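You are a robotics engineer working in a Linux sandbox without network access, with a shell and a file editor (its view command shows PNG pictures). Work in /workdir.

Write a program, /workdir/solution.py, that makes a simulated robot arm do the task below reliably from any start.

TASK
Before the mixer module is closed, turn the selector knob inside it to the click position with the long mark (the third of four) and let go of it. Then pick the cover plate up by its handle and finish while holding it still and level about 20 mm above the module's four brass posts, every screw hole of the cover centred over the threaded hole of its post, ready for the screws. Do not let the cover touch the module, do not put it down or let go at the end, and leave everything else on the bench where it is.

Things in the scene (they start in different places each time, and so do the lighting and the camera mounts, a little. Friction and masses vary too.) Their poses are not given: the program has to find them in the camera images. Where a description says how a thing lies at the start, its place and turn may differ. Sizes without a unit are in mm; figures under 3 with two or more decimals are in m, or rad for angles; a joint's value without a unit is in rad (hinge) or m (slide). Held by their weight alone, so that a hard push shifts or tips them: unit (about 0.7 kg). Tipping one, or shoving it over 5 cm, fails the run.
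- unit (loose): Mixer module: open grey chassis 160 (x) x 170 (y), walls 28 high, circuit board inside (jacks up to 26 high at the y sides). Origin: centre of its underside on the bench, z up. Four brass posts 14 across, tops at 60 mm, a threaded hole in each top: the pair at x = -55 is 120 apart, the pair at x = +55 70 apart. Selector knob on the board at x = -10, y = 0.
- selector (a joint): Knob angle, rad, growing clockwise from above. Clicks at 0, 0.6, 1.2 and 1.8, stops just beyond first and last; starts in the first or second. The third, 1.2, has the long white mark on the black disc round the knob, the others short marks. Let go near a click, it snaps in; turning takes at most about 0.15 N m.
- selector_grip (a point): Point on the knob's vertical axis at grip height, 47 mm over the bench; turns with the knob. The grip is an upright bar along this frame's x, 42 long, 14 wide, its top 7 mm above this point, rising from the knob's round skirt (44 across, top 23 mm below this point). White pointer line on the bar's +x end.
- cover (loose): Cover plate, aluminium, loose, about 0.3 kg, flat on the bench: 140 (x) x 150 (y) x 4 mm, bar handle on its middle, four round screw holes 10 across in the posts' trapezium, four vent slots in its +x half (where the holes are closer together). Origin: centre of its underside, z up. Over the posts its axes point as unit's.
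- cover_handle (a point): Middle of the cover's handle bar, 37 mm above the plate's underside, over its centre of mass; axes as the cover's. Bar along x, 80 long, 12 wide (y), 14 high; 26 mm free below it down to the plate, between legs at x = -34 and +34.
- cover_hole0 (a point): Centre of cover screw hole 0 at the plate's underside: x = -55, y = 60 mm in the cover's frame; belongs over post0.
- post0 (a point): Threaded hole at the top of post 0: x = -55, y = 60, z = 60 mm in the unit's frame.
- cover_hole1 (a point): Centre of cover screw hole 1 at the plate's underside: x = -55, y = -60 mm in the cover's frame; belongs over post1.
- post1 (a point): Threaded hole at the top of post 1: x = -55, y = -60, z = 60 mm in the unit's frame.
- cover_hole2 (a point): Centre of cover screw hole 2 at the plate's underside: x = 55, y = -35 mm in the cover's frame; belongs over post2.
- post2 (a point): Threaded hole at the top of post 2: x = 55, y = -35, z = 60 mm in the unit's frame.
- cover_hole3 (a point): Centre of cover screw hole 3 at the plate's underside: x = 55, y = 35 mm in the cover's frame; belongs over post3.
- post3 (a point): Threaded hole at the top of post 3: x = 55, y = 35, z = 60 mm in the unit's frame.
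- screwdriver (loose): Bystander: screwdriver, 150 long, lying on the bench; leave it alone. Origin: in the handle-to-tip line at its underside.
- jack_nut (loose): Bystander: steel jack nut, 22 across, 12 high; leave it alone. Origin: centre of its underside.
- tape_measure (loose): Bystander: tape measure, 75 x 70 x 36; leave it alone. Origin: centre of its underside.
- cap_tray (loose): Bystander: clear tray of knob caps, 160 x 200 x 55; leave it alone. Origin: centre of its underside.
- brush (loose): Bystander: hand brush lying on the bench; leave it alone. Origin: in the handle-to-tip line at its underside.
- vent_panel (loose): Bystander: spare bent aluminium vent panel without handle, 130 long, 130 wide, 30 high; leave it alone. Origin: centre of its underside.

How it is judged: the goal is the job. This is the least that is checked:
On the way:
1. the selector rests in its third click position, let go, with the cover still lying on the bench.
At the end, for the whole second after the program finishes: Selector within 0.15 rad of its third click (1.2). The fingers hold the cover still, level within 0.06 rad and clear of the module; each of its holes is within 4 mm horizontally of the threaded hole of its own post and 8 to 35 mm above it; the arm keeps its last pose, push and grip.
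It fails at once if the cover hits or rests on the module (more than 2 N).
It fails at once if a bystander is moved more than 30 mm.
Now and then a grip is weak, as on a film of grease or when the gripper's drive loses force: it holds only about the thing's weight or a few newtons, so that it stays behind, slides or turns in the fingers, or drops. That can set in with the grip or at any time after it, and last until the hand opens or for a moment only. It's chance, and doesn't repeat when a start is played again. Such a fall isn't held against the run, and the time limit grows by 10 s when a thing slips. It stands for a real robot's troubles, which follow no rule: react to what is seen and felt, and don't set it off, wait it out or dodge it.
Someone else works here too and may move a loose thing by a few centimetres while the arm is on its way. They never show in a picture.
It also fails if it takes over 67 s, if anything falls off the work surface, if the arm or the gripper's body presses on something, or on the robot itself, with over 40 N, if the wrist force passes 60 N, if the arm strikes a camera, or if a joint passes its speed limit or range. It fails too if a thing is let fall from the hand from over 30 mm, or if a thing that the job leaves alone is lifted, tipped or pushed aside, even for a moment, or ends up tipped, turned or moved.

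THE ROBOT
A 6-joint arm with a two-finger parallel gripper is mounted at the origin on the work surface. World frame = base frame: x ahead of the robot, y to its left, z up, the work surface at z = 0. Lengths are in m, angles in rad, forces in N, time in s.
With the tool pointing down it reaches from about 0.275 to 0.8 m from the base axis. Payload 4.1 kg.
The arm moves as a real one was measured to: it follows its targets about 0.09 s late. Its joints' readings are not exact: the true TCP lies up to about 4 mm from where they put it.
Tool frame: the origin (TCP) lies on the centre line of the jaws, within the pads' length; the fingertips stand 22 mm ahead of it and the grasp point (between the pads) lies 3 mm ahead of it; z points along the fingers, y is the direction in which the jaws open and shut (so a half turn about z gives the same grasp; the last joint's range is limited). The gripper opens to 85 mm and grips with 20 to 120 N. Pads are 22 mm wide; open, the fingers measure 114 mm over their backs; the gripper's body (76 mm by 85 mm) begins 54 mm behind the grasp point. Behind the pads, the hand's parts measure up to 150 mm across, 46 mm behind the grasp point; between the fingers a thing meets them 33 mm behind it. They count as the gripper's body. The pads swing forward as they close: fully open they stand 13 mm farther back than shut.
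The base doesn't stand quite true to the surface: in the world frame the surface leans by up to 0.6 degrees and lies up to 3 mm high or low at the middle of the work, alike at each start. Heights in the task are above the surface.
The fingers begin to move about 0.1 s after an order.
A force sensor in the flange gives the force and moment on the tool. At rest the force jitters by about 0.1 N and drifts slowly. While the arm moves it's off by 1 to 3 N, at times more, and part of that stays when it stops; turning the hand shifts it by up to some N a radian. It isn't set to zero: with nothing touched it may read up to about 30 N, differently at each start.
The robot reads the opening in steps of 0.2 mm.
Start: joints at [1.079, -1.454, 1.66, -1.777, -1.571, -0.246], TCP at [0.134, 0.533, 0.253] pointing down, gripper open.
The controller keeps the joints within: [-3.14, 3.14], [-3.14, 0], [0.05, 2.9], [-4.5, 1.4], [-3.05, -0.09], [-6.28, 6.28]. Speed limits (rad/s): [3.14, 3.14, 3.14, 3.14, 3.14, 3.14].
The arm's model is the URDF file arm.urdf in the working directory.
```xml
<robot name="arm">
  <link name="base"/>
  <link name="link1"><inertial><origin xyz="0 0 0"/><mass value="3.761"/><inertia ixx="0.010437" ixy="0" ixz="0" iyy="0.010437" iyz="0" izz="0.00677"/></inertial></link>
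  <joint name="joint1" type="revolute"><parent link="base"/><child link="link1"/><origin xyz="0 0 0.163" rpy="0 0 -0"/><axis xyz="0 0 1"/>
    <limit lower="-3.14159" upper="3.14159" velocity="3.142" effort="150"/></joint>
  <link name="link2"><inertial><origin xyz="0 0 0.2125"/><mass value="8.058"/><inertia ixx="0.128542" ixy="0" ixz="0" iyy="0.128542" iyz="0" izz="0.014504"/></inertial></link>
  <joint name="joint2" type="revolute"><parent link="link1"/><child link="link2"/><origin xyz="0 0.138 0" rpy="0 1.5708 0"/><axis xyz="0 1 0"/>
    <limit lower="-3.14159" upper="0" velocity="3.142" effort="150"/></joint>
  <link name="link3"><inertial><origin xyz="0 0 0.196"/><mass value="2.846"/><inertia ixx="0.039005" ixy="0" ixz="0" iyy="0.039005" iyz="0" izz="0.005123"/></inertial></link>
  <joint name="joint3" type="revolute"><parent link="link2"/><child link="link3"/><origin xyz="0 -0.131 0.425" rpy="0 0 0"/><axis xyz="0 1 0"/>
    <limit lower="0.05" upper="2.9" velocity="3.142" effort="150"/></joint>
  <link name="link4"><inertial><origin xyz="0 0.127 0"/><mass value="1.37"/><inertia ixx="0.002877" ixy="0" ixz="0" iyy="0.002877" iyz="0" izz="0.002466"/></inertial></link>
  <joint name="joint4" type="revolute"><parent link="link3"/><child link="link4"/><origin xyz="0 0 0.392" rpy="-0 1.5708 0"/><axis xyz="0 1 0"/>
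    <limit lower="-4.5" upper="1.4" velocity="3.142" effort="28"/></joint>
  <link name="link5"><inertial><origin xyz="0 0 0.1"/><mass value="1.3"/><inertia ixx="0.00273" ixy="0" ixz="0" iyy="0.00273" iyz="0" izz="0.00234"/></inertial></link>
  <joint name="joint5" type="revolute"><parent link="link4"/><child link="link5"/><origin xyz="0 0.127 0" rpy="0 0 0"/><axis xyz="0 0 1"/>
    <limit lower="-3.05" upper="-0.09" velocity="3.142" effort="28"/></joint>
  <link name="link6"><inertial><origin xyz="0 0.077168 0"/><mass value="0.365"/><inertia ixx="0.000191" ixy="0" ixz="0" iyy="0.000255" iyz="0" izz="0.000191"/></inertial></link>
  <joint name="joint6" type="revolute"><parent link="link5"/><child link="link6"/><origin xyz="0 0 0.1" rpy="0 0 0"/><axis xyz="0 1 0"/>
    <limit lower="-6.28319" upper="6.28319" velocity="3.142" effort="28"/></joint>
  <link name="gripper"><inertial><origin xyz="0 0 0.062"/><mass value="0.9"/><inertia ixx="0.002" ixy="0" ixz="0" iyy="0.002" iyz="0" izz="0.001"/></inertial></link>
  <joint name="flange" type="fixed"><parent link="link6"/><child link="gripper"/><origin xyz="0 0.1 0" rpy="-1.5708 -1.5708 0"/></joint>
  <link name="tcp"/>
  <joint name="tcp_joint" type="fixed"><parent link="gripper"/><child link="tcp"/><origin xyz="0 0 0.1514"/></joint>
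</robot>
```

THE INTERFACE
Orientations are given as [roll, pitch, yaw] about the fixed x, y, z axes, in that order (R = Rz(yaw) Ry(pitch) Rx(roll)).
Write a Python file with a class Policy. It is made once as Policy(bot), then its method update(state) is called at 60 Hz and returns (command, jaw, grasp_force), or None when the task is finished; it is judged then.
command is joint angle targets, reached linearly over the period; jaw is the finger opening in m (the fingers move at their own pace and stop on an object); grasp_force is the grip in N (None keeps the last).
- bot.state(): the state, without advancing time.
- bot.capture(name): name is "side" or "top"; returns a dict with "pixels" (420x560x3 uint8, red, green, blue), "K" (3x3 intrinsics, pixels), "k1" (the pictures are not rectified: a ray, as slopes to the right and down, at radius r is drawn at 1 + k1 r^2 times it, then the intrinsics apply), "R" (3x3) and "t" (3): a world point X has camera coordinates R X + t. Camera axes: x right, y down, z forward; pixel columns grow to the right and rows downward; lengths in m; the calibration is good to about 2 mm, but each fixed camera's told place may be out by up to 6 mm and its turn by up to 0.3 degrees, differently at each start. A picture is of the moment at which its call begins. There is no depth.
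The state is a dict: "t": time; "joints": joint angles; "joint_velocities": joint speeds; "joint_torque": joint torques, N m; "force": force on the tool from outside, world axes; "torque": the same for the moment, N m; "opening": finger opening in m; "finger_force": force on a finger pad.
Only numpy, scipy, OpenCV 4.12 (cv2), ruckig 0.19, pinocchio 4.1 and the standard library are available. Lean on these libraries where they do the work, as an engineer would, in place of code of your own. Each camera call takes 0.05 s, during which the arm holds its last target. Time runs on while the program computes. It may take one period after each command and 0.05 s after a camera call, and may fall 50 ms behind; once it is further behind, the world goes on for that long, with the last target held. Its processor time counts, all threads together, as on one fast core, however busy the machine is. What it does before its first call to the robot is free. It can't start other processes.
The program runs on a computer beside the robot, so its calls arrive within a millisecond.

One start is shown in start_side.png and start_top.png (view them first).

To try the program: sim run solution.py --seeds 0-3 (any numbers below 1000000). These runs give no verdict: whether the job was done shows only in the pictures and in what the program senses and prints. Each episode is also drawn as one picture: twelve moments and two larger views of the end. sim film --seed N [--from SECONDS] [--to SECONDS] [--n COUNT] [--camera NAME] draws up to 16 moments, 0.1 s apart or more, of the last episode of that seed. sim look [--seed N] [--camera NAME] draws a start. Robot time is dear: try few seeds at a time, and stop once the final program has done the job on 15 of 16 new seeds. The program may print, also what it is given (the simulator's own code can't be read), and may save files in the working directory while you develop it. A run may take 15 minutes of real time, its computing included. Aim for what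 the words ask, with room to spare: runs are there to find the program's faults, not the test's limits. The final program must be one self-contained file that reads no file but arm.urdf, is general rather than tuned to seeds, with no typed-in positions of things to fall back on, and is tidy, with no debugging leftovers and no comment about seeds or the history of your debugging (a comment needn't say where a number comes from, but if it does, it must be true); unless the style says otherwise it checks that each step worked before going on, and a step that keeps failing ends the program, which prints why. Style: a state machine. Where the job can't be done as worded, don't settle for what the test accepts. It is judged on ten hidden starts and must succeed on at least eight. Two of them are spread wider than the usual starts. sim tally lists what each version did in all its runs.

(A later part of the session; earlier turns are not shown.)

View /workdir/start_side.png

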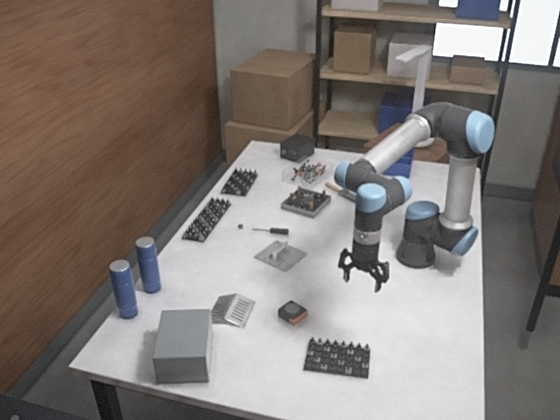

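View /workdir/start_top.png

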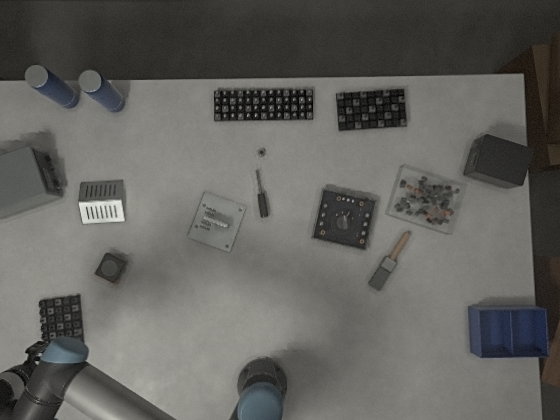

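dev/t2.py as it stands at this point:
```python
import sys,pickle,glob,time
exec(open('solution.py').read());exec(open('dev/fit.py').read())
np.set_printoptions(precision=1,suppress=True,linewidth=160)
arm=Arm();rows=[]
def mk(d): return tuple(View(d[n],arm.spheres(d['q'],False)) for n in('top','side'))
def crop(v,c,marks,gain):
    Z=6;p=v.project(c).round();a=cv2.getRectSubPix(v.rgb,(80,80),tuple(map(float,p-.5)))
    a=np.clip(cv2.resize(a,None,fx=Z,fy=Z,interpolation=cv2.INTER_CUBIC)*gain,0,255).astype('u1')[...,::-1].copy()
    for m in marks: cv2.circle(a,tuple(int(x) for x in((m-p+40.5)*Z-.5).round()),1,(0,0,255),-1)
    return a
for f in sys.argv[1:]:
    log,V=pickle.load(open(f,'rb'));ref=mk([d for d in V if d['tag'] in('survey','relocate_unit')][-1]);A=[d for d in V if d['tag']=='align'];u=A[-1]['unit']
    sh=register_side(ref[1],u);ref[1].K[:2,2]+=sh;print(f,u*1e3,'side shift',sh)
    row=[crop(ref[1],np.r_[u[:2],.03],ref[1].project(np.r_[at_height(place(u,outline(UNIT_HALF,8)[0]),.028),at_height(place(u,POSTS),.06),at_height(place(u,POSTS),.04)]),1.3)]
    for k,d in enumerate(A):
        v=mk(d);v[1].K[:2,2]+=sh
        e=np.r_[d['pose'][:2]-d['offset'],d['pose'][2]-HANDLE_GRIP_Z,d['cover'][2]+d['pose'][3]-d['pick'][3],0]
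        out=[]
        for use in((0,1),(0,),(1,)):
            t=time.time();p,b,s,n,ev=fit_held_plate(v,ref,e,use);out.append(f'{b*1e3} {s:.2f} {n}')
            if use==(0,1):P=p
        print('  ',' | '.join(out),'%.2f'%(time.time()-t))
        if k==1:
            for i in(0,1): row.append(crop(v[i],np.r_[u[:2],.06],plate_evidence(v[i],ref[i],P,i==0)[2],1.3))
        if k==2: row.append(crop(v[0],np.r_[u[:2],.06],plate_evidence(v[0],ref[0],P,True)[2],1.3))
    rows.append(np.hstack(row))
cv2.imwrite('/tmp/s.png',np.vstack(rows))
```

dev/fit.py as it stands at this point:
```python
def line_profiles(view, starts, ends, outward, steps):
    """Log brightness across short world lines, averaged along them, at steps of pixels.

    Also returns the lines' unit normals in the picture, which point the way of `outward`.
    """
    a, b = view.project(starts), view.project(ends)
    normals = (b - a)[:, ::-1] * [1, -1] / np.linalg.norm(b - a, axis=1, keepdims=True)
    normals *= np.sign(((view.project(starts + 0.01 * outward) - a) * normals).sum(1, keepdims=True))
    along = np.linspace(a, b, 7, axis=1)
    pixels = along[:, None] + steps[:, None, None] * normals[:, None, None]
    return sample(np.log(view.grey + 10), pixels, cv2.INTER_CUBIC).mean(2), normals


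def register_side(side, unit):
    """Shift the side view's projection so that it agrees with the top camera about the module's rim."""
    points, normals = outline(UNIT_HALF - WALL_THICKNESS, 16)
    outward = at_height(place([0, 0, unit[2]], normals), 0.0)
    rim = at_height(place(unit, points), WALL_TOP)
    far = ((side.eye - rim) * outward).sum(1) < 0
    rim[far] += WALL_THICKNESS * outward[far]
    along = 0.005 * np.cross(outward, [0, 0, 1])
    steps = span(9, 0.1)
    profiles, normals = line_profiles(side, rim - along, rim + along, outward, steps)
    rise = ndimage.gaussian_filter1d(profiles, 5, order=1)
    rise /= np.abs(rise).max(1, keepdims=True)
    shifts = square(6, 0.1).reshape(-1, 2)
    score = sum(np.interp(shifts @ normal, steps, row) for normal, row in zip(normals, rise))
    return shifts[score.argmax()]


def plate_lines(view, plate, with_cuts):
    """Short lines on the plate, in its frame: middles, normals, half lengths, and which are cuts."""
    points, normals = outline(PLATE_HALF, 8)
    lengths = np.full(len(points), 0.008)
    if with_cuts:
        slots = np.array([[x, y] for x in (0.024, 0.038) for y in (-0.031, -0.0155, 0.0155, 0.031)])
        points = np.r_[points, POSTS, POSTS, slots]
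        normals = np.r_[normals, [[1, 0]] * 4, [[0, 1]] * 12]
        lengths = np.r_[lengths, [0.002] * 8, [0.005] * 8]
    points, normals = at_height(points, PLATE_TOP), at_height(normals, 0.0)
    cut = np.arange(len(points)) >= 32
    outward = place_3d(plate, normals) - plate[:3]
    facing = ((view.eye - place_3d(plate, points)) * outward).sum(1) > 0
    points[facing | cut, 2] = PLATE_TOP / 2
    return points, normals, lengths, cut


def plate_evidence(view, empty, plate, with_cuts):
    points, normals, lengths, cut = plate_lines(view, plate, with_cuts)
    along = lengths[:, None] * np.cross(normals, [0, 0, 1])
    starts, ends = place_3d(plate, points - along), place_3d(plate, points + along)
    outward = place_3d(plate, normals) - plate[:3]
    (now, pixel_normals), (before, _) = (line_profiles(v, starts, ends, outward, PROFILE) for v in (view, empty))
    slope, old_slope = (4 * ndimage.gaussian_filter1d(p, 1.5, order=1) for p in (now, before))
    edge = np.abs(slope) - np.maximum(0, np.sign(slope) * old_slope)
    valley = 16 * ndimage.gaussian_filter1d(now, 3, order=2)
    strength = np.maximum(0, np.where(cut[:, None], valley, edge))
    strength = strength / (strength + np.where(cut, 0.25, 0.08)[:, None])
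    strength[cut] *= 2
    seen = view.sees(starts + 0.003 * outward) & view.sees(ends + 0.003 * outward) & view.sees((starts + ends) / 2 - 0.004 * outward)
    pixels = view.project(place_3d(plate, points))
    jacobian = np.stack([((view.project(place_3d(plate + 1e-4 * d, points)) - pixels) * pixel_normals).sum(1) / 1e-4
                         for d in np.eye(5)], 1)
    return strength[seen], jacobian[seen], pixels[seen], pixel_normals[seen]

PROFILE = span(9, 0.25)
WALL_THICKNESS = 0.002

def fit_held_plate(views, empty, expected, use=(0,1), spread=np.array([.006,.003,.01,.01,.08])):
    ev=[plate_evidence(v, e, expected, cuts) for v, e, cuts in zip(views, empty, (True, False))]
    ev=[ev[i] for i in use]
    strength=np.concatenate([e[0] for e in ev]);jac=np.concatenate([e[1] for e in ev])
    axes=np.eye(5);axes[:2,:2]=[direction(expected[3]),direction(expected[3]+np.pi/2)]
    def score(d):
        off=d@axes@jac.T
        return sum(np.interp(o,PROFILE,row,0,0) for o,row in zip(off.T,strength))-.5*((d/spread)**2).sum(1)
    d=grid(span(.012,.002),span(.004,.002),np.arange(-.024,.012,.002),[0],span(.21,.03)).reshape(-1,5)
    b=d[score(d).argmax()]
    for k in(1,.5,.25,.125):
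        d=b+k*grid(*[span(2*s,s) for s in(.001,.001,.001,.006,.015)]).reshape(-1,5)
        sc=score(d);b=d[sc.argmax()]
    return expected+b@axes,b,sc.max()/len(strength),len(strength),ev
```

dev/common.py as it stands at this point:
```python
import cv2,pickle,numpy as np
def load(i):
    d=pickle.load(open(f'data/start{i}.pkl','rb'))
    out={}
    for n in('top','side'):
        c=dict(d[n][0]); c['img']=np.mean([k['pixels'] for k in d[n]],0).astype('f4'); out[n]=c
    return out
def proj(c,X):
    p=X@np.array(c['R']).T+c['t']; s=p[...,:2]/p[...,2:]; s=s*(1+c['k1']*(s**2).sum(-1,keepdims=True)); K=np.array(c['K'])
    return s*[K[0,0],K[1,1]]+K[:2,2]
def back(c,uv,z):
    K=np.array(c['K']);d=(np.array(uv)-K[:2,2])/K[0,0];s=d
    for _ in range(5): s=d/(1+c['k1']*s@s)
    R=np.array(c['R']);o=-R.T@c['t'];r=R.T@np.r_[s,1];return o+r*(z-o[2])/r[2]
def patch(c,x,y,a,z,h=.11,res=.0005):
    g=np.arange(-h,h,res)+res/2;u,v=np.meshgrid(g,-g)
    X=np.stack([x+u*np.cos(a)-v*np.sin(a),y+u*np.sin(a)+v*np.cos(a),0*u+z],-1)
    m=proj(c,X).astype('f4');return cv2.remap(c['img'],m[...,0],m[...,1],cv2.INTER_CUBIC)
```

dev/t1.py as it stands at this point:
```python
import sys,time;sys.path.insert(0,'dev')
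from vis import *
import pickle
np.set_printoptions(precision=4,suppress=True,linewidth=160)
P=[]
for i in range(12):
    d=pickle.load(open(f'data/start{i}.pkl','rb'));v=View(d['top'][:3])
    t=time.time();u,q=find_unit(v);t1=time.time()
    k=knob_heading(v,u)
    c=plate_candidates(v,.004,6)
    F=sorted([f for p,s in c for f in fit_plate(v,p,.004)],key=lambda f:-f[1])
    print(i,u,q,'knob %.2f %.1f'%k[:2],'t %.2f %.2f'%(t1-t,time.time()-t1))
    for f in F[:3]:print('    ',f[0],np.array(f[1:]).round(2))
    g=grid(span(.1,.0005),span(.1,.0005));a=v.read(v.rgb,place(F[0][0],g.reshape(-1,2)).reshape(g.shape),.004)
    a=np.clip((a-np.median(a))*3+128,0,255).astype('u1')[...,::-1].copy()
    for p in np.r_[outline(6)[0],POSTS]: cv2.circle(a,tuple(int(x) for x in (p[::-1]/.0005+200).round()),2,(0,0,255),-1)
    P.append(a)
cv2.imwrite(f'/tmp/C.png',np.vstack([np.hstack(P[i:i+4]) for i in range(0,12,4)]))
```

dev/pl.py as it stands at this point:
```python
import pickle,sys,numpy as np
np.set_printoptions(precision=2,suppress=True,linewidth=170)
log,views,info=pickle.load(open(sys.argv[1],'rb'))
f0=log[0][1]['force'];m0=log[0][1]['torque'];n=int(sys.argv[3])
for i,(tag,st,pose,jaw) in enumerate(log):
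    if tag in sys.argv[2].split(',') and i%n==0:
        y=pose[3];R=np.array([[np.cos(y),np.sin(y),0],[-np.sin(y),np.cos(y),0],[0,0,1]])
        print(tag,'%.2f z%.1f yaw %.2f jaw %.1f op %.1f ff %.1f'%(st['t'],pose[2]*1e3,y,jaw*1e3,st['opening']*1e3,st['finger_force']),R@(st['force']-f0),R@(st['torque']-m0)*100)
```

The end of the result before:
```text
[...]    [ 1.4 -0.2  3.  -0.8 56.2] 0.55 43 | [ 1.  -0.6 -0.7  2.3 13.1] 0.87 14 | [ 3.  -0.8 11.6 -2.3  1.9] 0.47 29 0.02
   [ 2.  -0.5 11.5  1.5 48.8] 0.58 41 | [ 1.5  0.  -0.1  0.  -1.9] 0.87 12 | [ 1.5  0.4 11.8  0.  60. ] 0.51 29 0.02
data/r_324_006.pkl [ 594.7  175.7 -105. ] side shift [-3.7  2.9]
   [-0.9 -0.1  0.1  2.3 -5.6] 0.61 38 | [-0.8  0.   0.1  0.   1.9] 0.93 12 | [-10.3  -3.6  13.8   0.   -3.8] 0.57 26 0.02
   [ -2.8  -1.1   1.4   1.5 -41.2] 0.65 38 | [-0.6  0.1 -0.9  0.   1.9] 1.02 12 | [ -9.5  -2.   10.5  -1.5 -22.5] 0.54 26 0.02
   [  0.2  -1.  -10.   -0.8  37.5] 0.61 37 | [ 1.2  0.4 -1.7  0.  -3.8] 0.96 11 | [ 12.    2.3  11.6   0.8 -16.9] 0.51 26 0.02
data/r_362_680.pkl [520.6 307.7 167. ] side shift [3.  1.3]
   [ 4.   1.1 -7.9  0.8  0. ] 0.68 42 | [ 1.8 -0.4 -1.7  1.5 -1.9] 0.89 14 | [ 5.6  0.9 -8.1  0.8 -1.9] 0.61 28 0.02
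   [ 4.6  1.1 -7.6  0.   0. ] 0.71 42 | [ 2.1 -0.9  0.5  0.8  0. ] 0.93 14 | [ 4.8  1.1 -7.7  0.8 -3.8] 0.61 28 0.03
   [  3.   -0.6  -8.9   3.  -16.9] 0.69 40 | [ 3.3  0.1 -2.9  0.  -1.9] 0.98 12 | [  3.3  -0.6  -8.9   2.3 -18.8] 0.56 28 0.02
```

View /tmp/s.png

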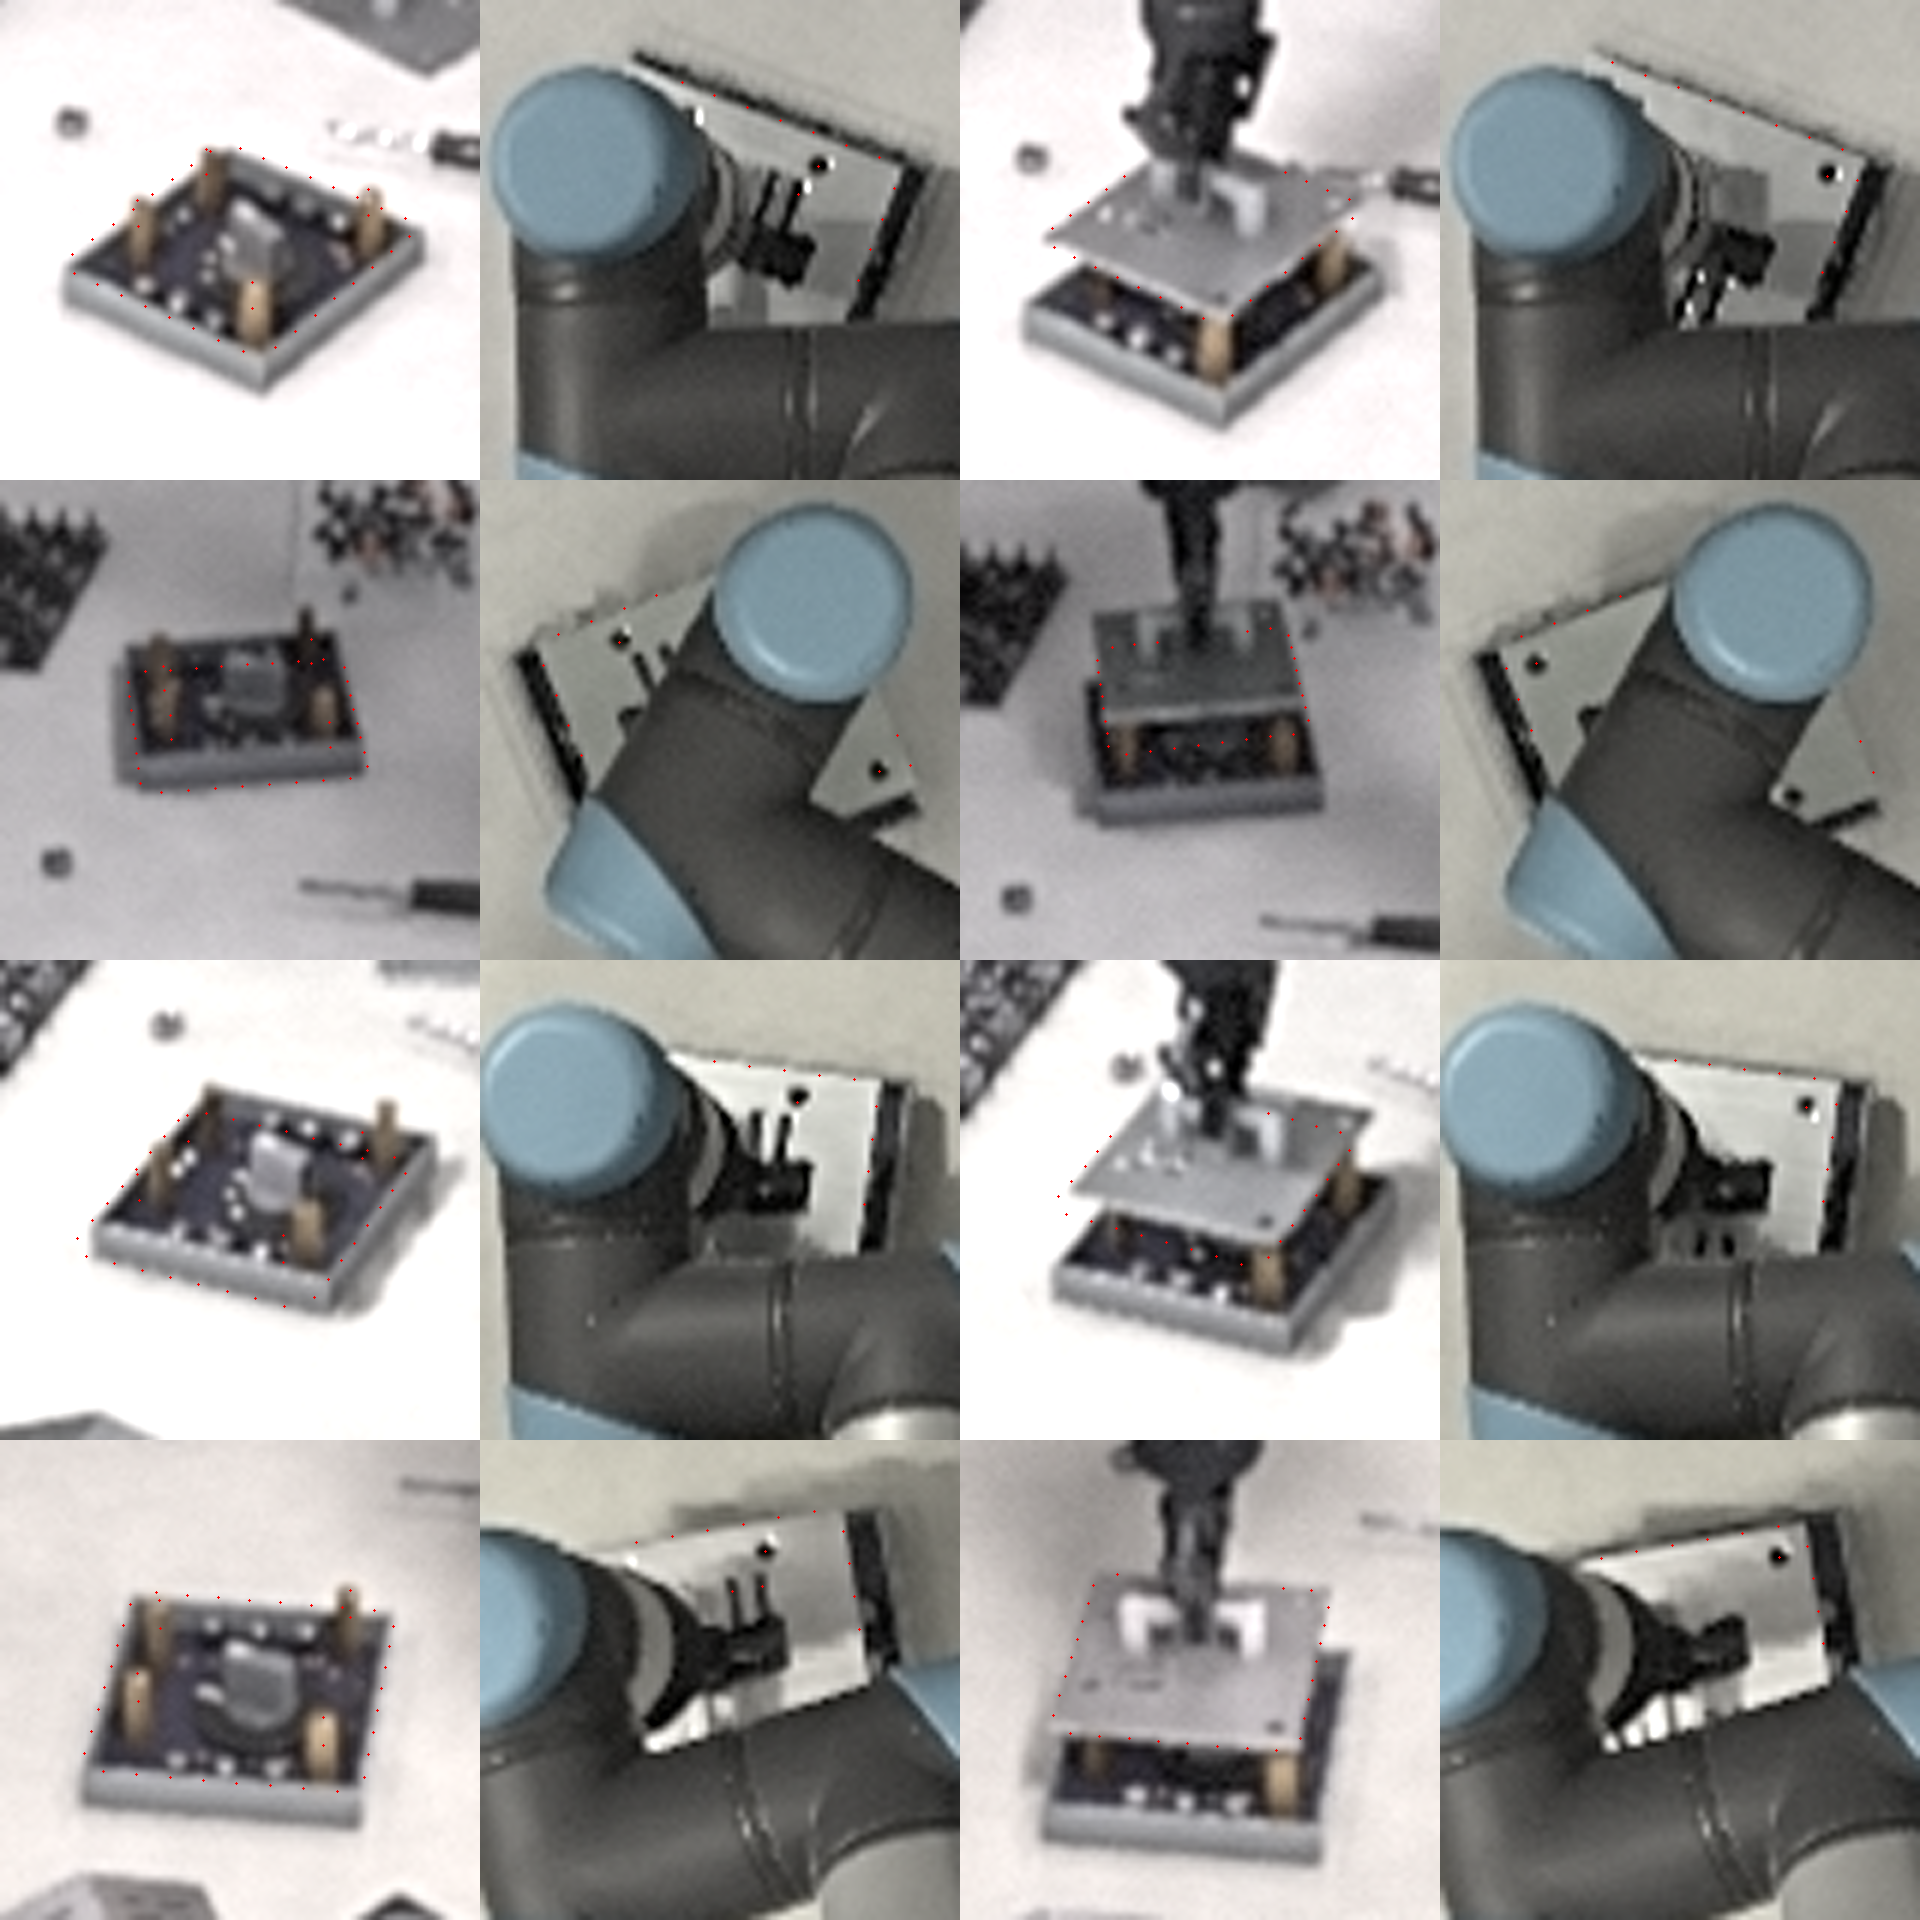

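```bash
cd /workdir; sed -i 's/log,views,info=/log,views=/; s/z%.1f/z%.2f/' dev/pl.py; python3 dev/pl.py data/r_362_680.pkl turn_knob 8;python3 dev/pl.py data/r_324_006.pkl reach_cover,pick_cover 8
python3 - <<'E'
s=open('dev/fit.py').read()
a=s.index('def register_side');b=s.index('def plate_lines')
s=s[:a]+'''def register_side(side, unit):
    """The pixel shift that makes the side camera agree with the top one about the module's pose."""
    points, normals = outline(UNIT_HALF, 16)
    outward = at_height(place([0, 0, unit[2]], normals), 0.0)
    rim = at_height(place(unit, points), WALL_TOP)
    near = ((side.eye - rim) * outward).sum(1) > 0
    foot = rim[near] * [1, 1, 0]
    rim[near] -= WALL_THICKNESS * outward[near]
    middles, outward = np.r_[rim, foot], np.r_[outward, outward[near]]
    along = 0.005 * np.cross(outward, [0, 0, 1])
    profiles, normals = line_profiles(side, middles - along, middles + along, outward, PROFILE)
    rise = ndimage.gaussian_filter1d(profiles, 2, order=1)
    rise /= np.abs(rise).max(1, keepdims=True)
    shifts = square(7, 0.1).reshape(-1, 2)
    edges = np.mean([np.interp(shifts @ normal, PROFILE, row) for normal, row in zip(normals, rise)], 0)
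    shafts = np.concatenate([at_height(place(unit, POSTS), z) for z in (0.025, 0.035, 0.045, 0.055)])
    brass = sample(side.log_rgb[..., 0] - side.log_rgb[..., 2], side.project(shafts) + shifts[:, None]).mean(1)
    return shifts[(edges + 0.5 * brass / np.ptp(brass)).argmax()]


'''+s[b:]
open('dev/fit.py','w').write(s)
E
python3 dev/t2.py data/r_*.pkl
cat > dev/t3.py <<'E'
exec(open('dev/t2.py').read().split('for f in sys')[0])
P=[]
for i in range(12):
    d=pickle.load(open(f'data/start{i}.pkl','rb'));d['q']=d['st']['joints'];top,side=mk(d);u=find_unit(top);sh=register_side(side,u);side.K[:2,2]+=sh;print(sh)
    o=place(u,outline(UNIT_HALF,8)[0])
    P.append(crop(side,np.r_[u[:2],.03],side.project(np.r_[at_height(o,.028),at_height(o[8:16],0.),at_height(place(u,POSTS),.06),at_height(place(u,POSTS),.04)]),1.3))
cv2.imwrite(f'/tmp/C.png',np.vstack([np.hstack(P[i:i+4]) for i in range(0,12,4)]))
E
python3 dev/t3.py
```

View /tmp/C.png

```text
turn_knob 10.40 z55.00 yaw 0.47 jaw 56.0 op 55.9 ff 0.0 [ 4.3  -7.34  0.08] [-25.85  -7.61  -4.29]
turn_knob 10.53 z55.00 yaw 0.47 jaw 56.0 op 55.9 ff 0.0 [ 4.54 -7.43 -0.08] [-27.9   -5.01  -3.3 ]
turn_knob 10.67 z55.00 yaw 0.47 jaw 0.0 op 55.9 ff 0.0 [ 4.53 -7.42  0.03] [-26.33  -5.66  -3.89]
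turn_knob 10.80 z55.00 yaw 0.47 jaw 0.0 op 45.3 ff 0.0 [ 4.42 -7.37 -0.24] [-26.72  -7.52  -4.55]
turn_knob 10.93 z55.00 yaw 0.47 jaw 0.0 op 25.3 ff 0.0 [ 4.5  -7.56 -0.17] [-26.45  -7.43  -3.74]
turn_knob 11.07 z55.00 yaw 0.47 jaw 0.0 op 13.1 ff 50.4 [ 4.46 -7.61  1.99] [-12.22  -7.54  -3.9 ]
turn_knob 11.20 z54.85 yaw 0.47 jaw 0.0 op 13.1 ff 50.5 [ 3.89 -7.59  2.91] [-9.91  5.24 -2.72]
turn_knob 11.33 z54.61 yaw 0.47 jaw 0.0 op 13.1 ff 51.0 [ 1.46 -7.43  6.95] [-5.16 66.36 -3.71]
turn_knob 11.47 z54.45 yaw 0.47 jaw 0.0 op 13.1 ff 51.3 [ 0.84 -7.3   8.74] [-1.37 81.96 -2.51]
turn_knob 11.60 z54.32 yaw 0.47 jaw 0.0 op 13.1 ff 51.5 [ 0.53 -7.23 10.52] [ 0.51 92.08 -3.56]
turn_knob 11.73 z54.22 yaw 0.47 jaw 0.0 op 13.1 ff 51.7 [ 0.63 -7.39 11.65] [ 0.4  99.75 -3.11]
turn_knob 11.87 z54.14 yaw 0.47 jaw 0.0 op 13.1 ff 51.8 [-0.   -7.32 12.72] [  2.4  106.04  -3.42]
turn_knob 12.00 z54.08 yaw 0.47 jaw 0.0 op 13.1 ff 51.9 [ 0.21 -7.28 13.34] [  1.46 110.41  -3.22]
turn_knob 12.13 z54.07 yaw 0.46 jaw 0.0 op 13.1 ff 52.0 [ 0.14 -7.39 13.3 ] [  0.33 113.81  -0.97]
turn_knob 12.27 z54.06 yaw 0.37 jaw 0.0 op 13.1 ff 52.2 [ 0.86 -6.88 13.57] [ -2.18 103.39   9.06]
turn_knob 12.40 z54.03 yaw 0.21 jaw 0.0 op 13.1 ff 52.1 [ 1.68 -6.47 13.32] [  1.66 107.84   5.94]
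turn_knob 12.53 z53.99 yaw 0.02 jaw 0.0 op 13.1 ff 52.0 [ 4.08 -4.82 13.54] [ 22.97 107.73  -0.54]
turn_knob 12.67 z53.94 yaw -0.09 jaw 0.0 op 13.1 ff 52.0 [ 5.01 -7.5  12.27] [28.8  92.96 -8.06]
turn_knob 12.80 z53.84 yaw -0.13 jaw 0.0 op 13.1 ff 52.2 [ 6.17 -6.99 14.16] [ 35.47  95.92 -12.43]
turn_knob 12.93 z53.78 yaw -0.13 jaw 0.0 op 13.1 ff 52.4 [ 5.62 -8.14 15.84] [ 17.92 116.07  -4.58]
turn_knob 13.07 z53.78 yaw -0.13 jaw 36.0 op 13.1 ff 52.4 [ 6.02 -8.13 15.84] [ 17.06 115.74  -4.63]
turn_knob 13.20 z53.78 yaw -0.13 jaw 36.0 op 26.3 ff 0.0 [ 9.8  -9.69  0.29] [-40.28 -19.6   -6.38]
turn_knob 13.33 z53.78 yaw -0.13 jaw 36.0 op 35.9 ff 0.0 [ 9.67 -9.8  -0.07] [-42.05 -19.62  -4.44]
turn_knob 13.47 z56.96 yaw -0.13 jaw 36.0 op 35.9 ff 0.0 [ 9.44 -9.55 -0.43] [-39.09 -20.69  -3.86]
turn_knob 13.60 z80.47 yaw -0.13 jaw 36.0 op 35.9 ff 0.0 [ 9.42 -9.42 -3.29] [-40.26 -19.23  -6.04]
turn_knob 13.73 z113.37 yaw -0.13 jaw 36.0 op 35.9 ff 0.0 [ 8.73 -9.42 -0.1 ] [-40.14 -21.33  -4.24]
turn_knob 13.87 z129.22 yaw -0.13 jaw 36.0 op 35.9 ff 0.0 [ 8.74 -9.86  1.47] [-39.43 -18.97  -3.8 ]
reach_cover 19.62 z189.67 yaw -0.41 jaw 52.0 op 35.9 ff 0.0 [ 1.11 -2.8  -0.27] [-4.21  3.72  1.64]
reach_cover 19.75 z186.13 yaw -0.46 jaw 52.0 op 51.8 ff 0.0 [-0.35 -3.8   0.88] [-6.08 22.88  1.23]
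reach_cover 19.88 z177.91 yaw -0.59 jaw 52.0 op 52.0 ff 0.0 [-2.53 -2.79  0.15] [-0.75 31.04  1.63]
reach_cover 20.02 z165.64 yaw -0.79 jaw 52.0 op 52.0 ff 0.0 [-1.35 -3.4   0.05] [ 7.05 24.34  2.46]
reach_cover 20.15 z152.43 yaw -1.00 jaw 52.0 op 52.0 ff 0.0 [ 1.61 -4.66 -2.09] [14.14 10.27  1.34]
reach_cover 20.28 z140.59 yaw -1.18 jaw 52.0 op 52.0 ff 0.0 [ 3.05 -2.41 -1.89] [ 17.1  -11.9    0.26]
reach_cover 20.42 z133.06 yaw -1.30 jaw 52.0 op 52.0 ff 0.0 [ 6.78 -2.92 -1.72] [  7.59 -32.32   2.27]
reach_cover 20.55 z130.17 yaw -1.35 jaw 52.0 op 52.0 ff 0.0 [ 6.34 -1.85  0.52] [ -0.44 -39.57   1.21]
reach_cover 20.68 z130.00 yaw -1.35 jaw 52.0 op 52.0 ff 0.0 [ 3.85 -3.33 -0.4 ] [ -2.37 -12.84   1.69]
reach_cover 20.99 z129.99 yaw -1.35 jaw 52.0 op 52.0 ff 0.0 [ 2.61 -2.96 -0.24] [-3.65 -3.48  1.55]
reach_cover 21.12 z125.83 yaw -1.35 jaw 52.0 op 52.0 ff 0.0 [ 2.48 -2.62  0.37] [-4.53 -1.96  2.75]
reach_cover 21.26 z119.17 yaw -1.35 jaw 52.0 op 52.0 ff 0.0 [ 2.45 -2.79 -0.07] [-3.85 -3.93  2.02]
reach_cover 21.39 z112.50 yaw -1.35 jaw 52.0 op 52.0 ff 0.0 [ 2.56 -3.17  0.64] [-2.   -5.27  3.41]
reach_cover 21.52 z105.83 yaw -1.35 jaw 52.0 op 52.0 ff 0.0 [ 3.26 -2.84  0.12] [-3.91 -4.84  1.55]
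reach_cover 21.66 z99.17 yaw -1.35 jaw 52.0 op 52.0 ff 0.0 [ 3.07 -3.28  0.48] [-1.88 -5.24  1.29]
reach_cover 21.79 z92.50 yaw -1.35 jaw 52.0 op 52.0 ff 0.0 [ 3.01 -2.5   0.29] [-5.15 -3.48  4.9 ]
reach_cover 21.93 z85.83 yaw -1.35 jaw 52.0 op 52.0 ff 0.0 [ 2.53 -2.85  0.27] [-2.67 -2.86  3.62]
reach_cover 22.06 z79.17 yaw -1.35 jaw 52.0 op 52.0 ff 0.0 [ 2.8  -2.37 -0.53] [-2.66 -5.22  1.32]
reach_cover 22.19 z72.50 yaw -1.35 jaw 52.0 op 52.0 ff 0.0 [ 2.9  -2.74  0.19] [-2.69 -3.6   2.13]
reach_cover 22.32 z65.83 yaw -1.35 jaw 52.0 op 52.0 ff 0.0 [ 2.18 -3.33  0.46] [-3.88 -3.2   1.38]
reach_cover 22.46 z59.17 yaw -1.35 jaw 52.0 op 52.0 ff 0.0 [ 2.38 -3.61  0.84] [-3.43 -2.64  3.74]
reach_cover 22.59 z52.50 yaw -1.35 jaw 52.0 op 52.0 ff 0.0 [ 3.48 -2.6   0.69] [-2.62 -3.72  1.75]
reach_cover 22.73 z45.83 yaw -1.35 jaw 52.0 op 52.0 ff 0.0 [ 3.22 -2.17  0.46] [-2.93 -3.17  2.95]
reach_cover 22.86 z39.33 yaw -1.35 jaw 52.0 op 52.0 ff 0.0 [ 3.31 -2.37 -0.41] [-1.88 -5.25  3.75]
pick_cover 22.99 z38.00 yaw -1.35 jaw 52.0 op 52.0 ff 0.0 [ 3.37 -2.47 -0.41] [-2.35 -4.07  2.89]
pick_cover 23.12 z38.00 yaw -1.35 jaw 52.0 op 52.0 ff 0.0 [ 3.24 -2.49  0.23] [-3.04 -3.86  3.11]
pick_cover 23.26 z38.00 yaw -1.35 jaw 52.0 op 52.0 ff 0.0 [ 3.12 -2.53  0.23] [-3.77 -3.3   2.4 ]
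pick_cover 23.39 z38.00 yaw -1.35 jaw 0.0 op 48.6 ff 0.0 [ 3.15 -2.33  0.06] [-1.15 -3.06  2.52]
pick_cover 23.52 z38.00 yaw -1.35 jaw 0.0 op 28.8 ff 0.0 [ 2.96 -2.21 -0.21] [-2.06 -5.57  2.44]
pick_cover 23.66 z38.00 yaw -1.35 jaw 0.0 op 10.8 ff 70.3 [ 4.3  -1.16  1.02] [ 15.23 -27.2    1.72]
pick_cover 23.79 z38.07 yaw -1.35 jaw 0.0 op 10.8 ff 70.9 [ 2.89 -2.58  2.2 ] [-5.65 -2.71  3.34]
pick_cover 23.93 z43.00 yaw -1.35 jaw 0.0 op 10.8 ff 70.3 [ 2.15 -2.58 -2.82] [-2.67 -2.41  2.4 ]
pick_cover 24.06 z49.67 yaw -1.35 jaw 0.0 op 10.8 ff 70.3 [ 2.49 -2.18 -3.33] [-3.06 -2.56  2.45]
pick_cover 24.19 z55.57 yaw -1.35 jaw 0.0 op 11.2 ff 41.6 [ 2.94 -2.65 -2.87] [-3.95 -2.47  1.31]
pick_cover 24.32 z56.00 yaw -1.35 jaw 0.0 op 11.2 ff 39.3 [ 2.77 -2.68 -2.92] [-2.3  -2.43  0.35]
pick_cover 24.46 z56.00 yaw -1.35 jaw 0.0 op 11.2 ff 39.3 [ 2.63 -2.77 -3.04] [-3.79 -2.52  3.21]
data/r_027_242.pkl [ 548.5  162.5 -350. ] side shift [-1.9  0.5]
   [ -2.8   0.4  -8.2   1.5 -20.6] 0.80 40 | [-3.  -0.1  0.1  0.  -3.8] 0.99 15 | [ -3.1   0.2  -8.2   0.8 -15. ] 0.68 25 0.02
   [-2.4  0.2 -7.2  1.5  0. ] 0.79 40 | [-2.1 -0.5 -1.4 -0.8  3.8] 1.00 15 | [-2.8  0.1 -7.4  1.5  0. ] 0.66 25 0.02
   [-2.   0.  -7.6  0.8 26.2] 0.79 39 | [-1.8  0.4 -2.6  0.  -5.6] 0.93 14 | [-0.8 -0.9 -6.5  0.  24.4] 0.71 25 0.02
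data/r_097_659.pkl [ 603.4 -209.9  360. ] side shift [ 0.4 -1. ]
   [ 1.2 -1.2 -4.2  3.   1.9] 0.75 43 | [ 0.6 -0.8 -0.9  0.8 11.2] 0.78 14 | [ 1.4  0.  -3.6  2.3  0. ] 0.74 29 0.02
   [ 0.8 -0.8 -2.5  2.3 35.6] 0.75 43 | [ 1.  -0.6 -0.7  2.3 13.1] 0.87 14 | [ 0.6  0.2 -2.   0.  37.5] 0.69 29 0.02
   [ 2.1  0.1 -1.2  0.   1.9] 0.79 41 | [ 1.5  0.  -0.1  0.  -1.9] 0.87 12 | [ 2.3 -0.1 -1.1  0.   0. ] 0.76 29 0.02
data/r_324_006.pkl [ 594.7  175.7 -105. ] side shift [ 0.3 -2.1]
   [ 1.1  1.4 -7.5 -0.8 11.2] 0.78 38 | [-0.8  0.   0.1  0.   1.9] 0.93 12 | [ 2.6  0.9 -8.2  0.   5.6] 0.72 26 0.02
   [ 0.4  1.  -8.1  0.8  5.6] 0.82 38 | [-0.6  0.1 -0.9  0.   1.9] 1.02 12 | [ 0.8  0.8 -8.5  1.5  1.9] 0.73 26 0.02
   [ 0.5 -0.4 -8.5  0.8 16.9] 0.81 37 | [ 1.2  0.4 -1.7  0.  -3.8] 0.96 11 | [ 0.5 -0.6 -8.4  0.8 16.9] 0.74 26 0.02
data/r_362_680.pkl [520.6 307.7 167. ] side shift [2.6 1.3]
   [ 3.4  1.1 -7.9  1.5  0. ] 0.71 42 | [ 1.8 -0.4 -1.7  1.5 -1.9] 0.89 14 | [ 4.   0.9 -8.   0.8 -1.9] 0.62 28 0.02
   [ 3.5  1.1 -7.6  0.   0. ] 0.72 42 | [ 2.1 -0.9  0.5  0.8  0. ] 0.93 14 | [ 3.9  1.1 -7.6  0.8  0. ] 0.62 28 0.02
   [  3.8  -0.5  -8.7   3.8 -11.2] 0.68 40 | [ 3.3  0.1 -2.9  0.  -1.9] 0.98 12 | [  4.9  -0.5  -8.7   2.3 -15. ] 0.56 28 0.02
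[2.6 1.3]
[ 0.4 -1. ]
[-2.   0.4]
[ 0.3 -2. ]
[-1.3  0.6]
[-1.1  0.9]
[-1.3 -1.1]
[-1.9  0.6]
[ 1.8 -2. ]
[0.5 3. ]
[-0.3  2.3]
[-4.4 -0.8]
```

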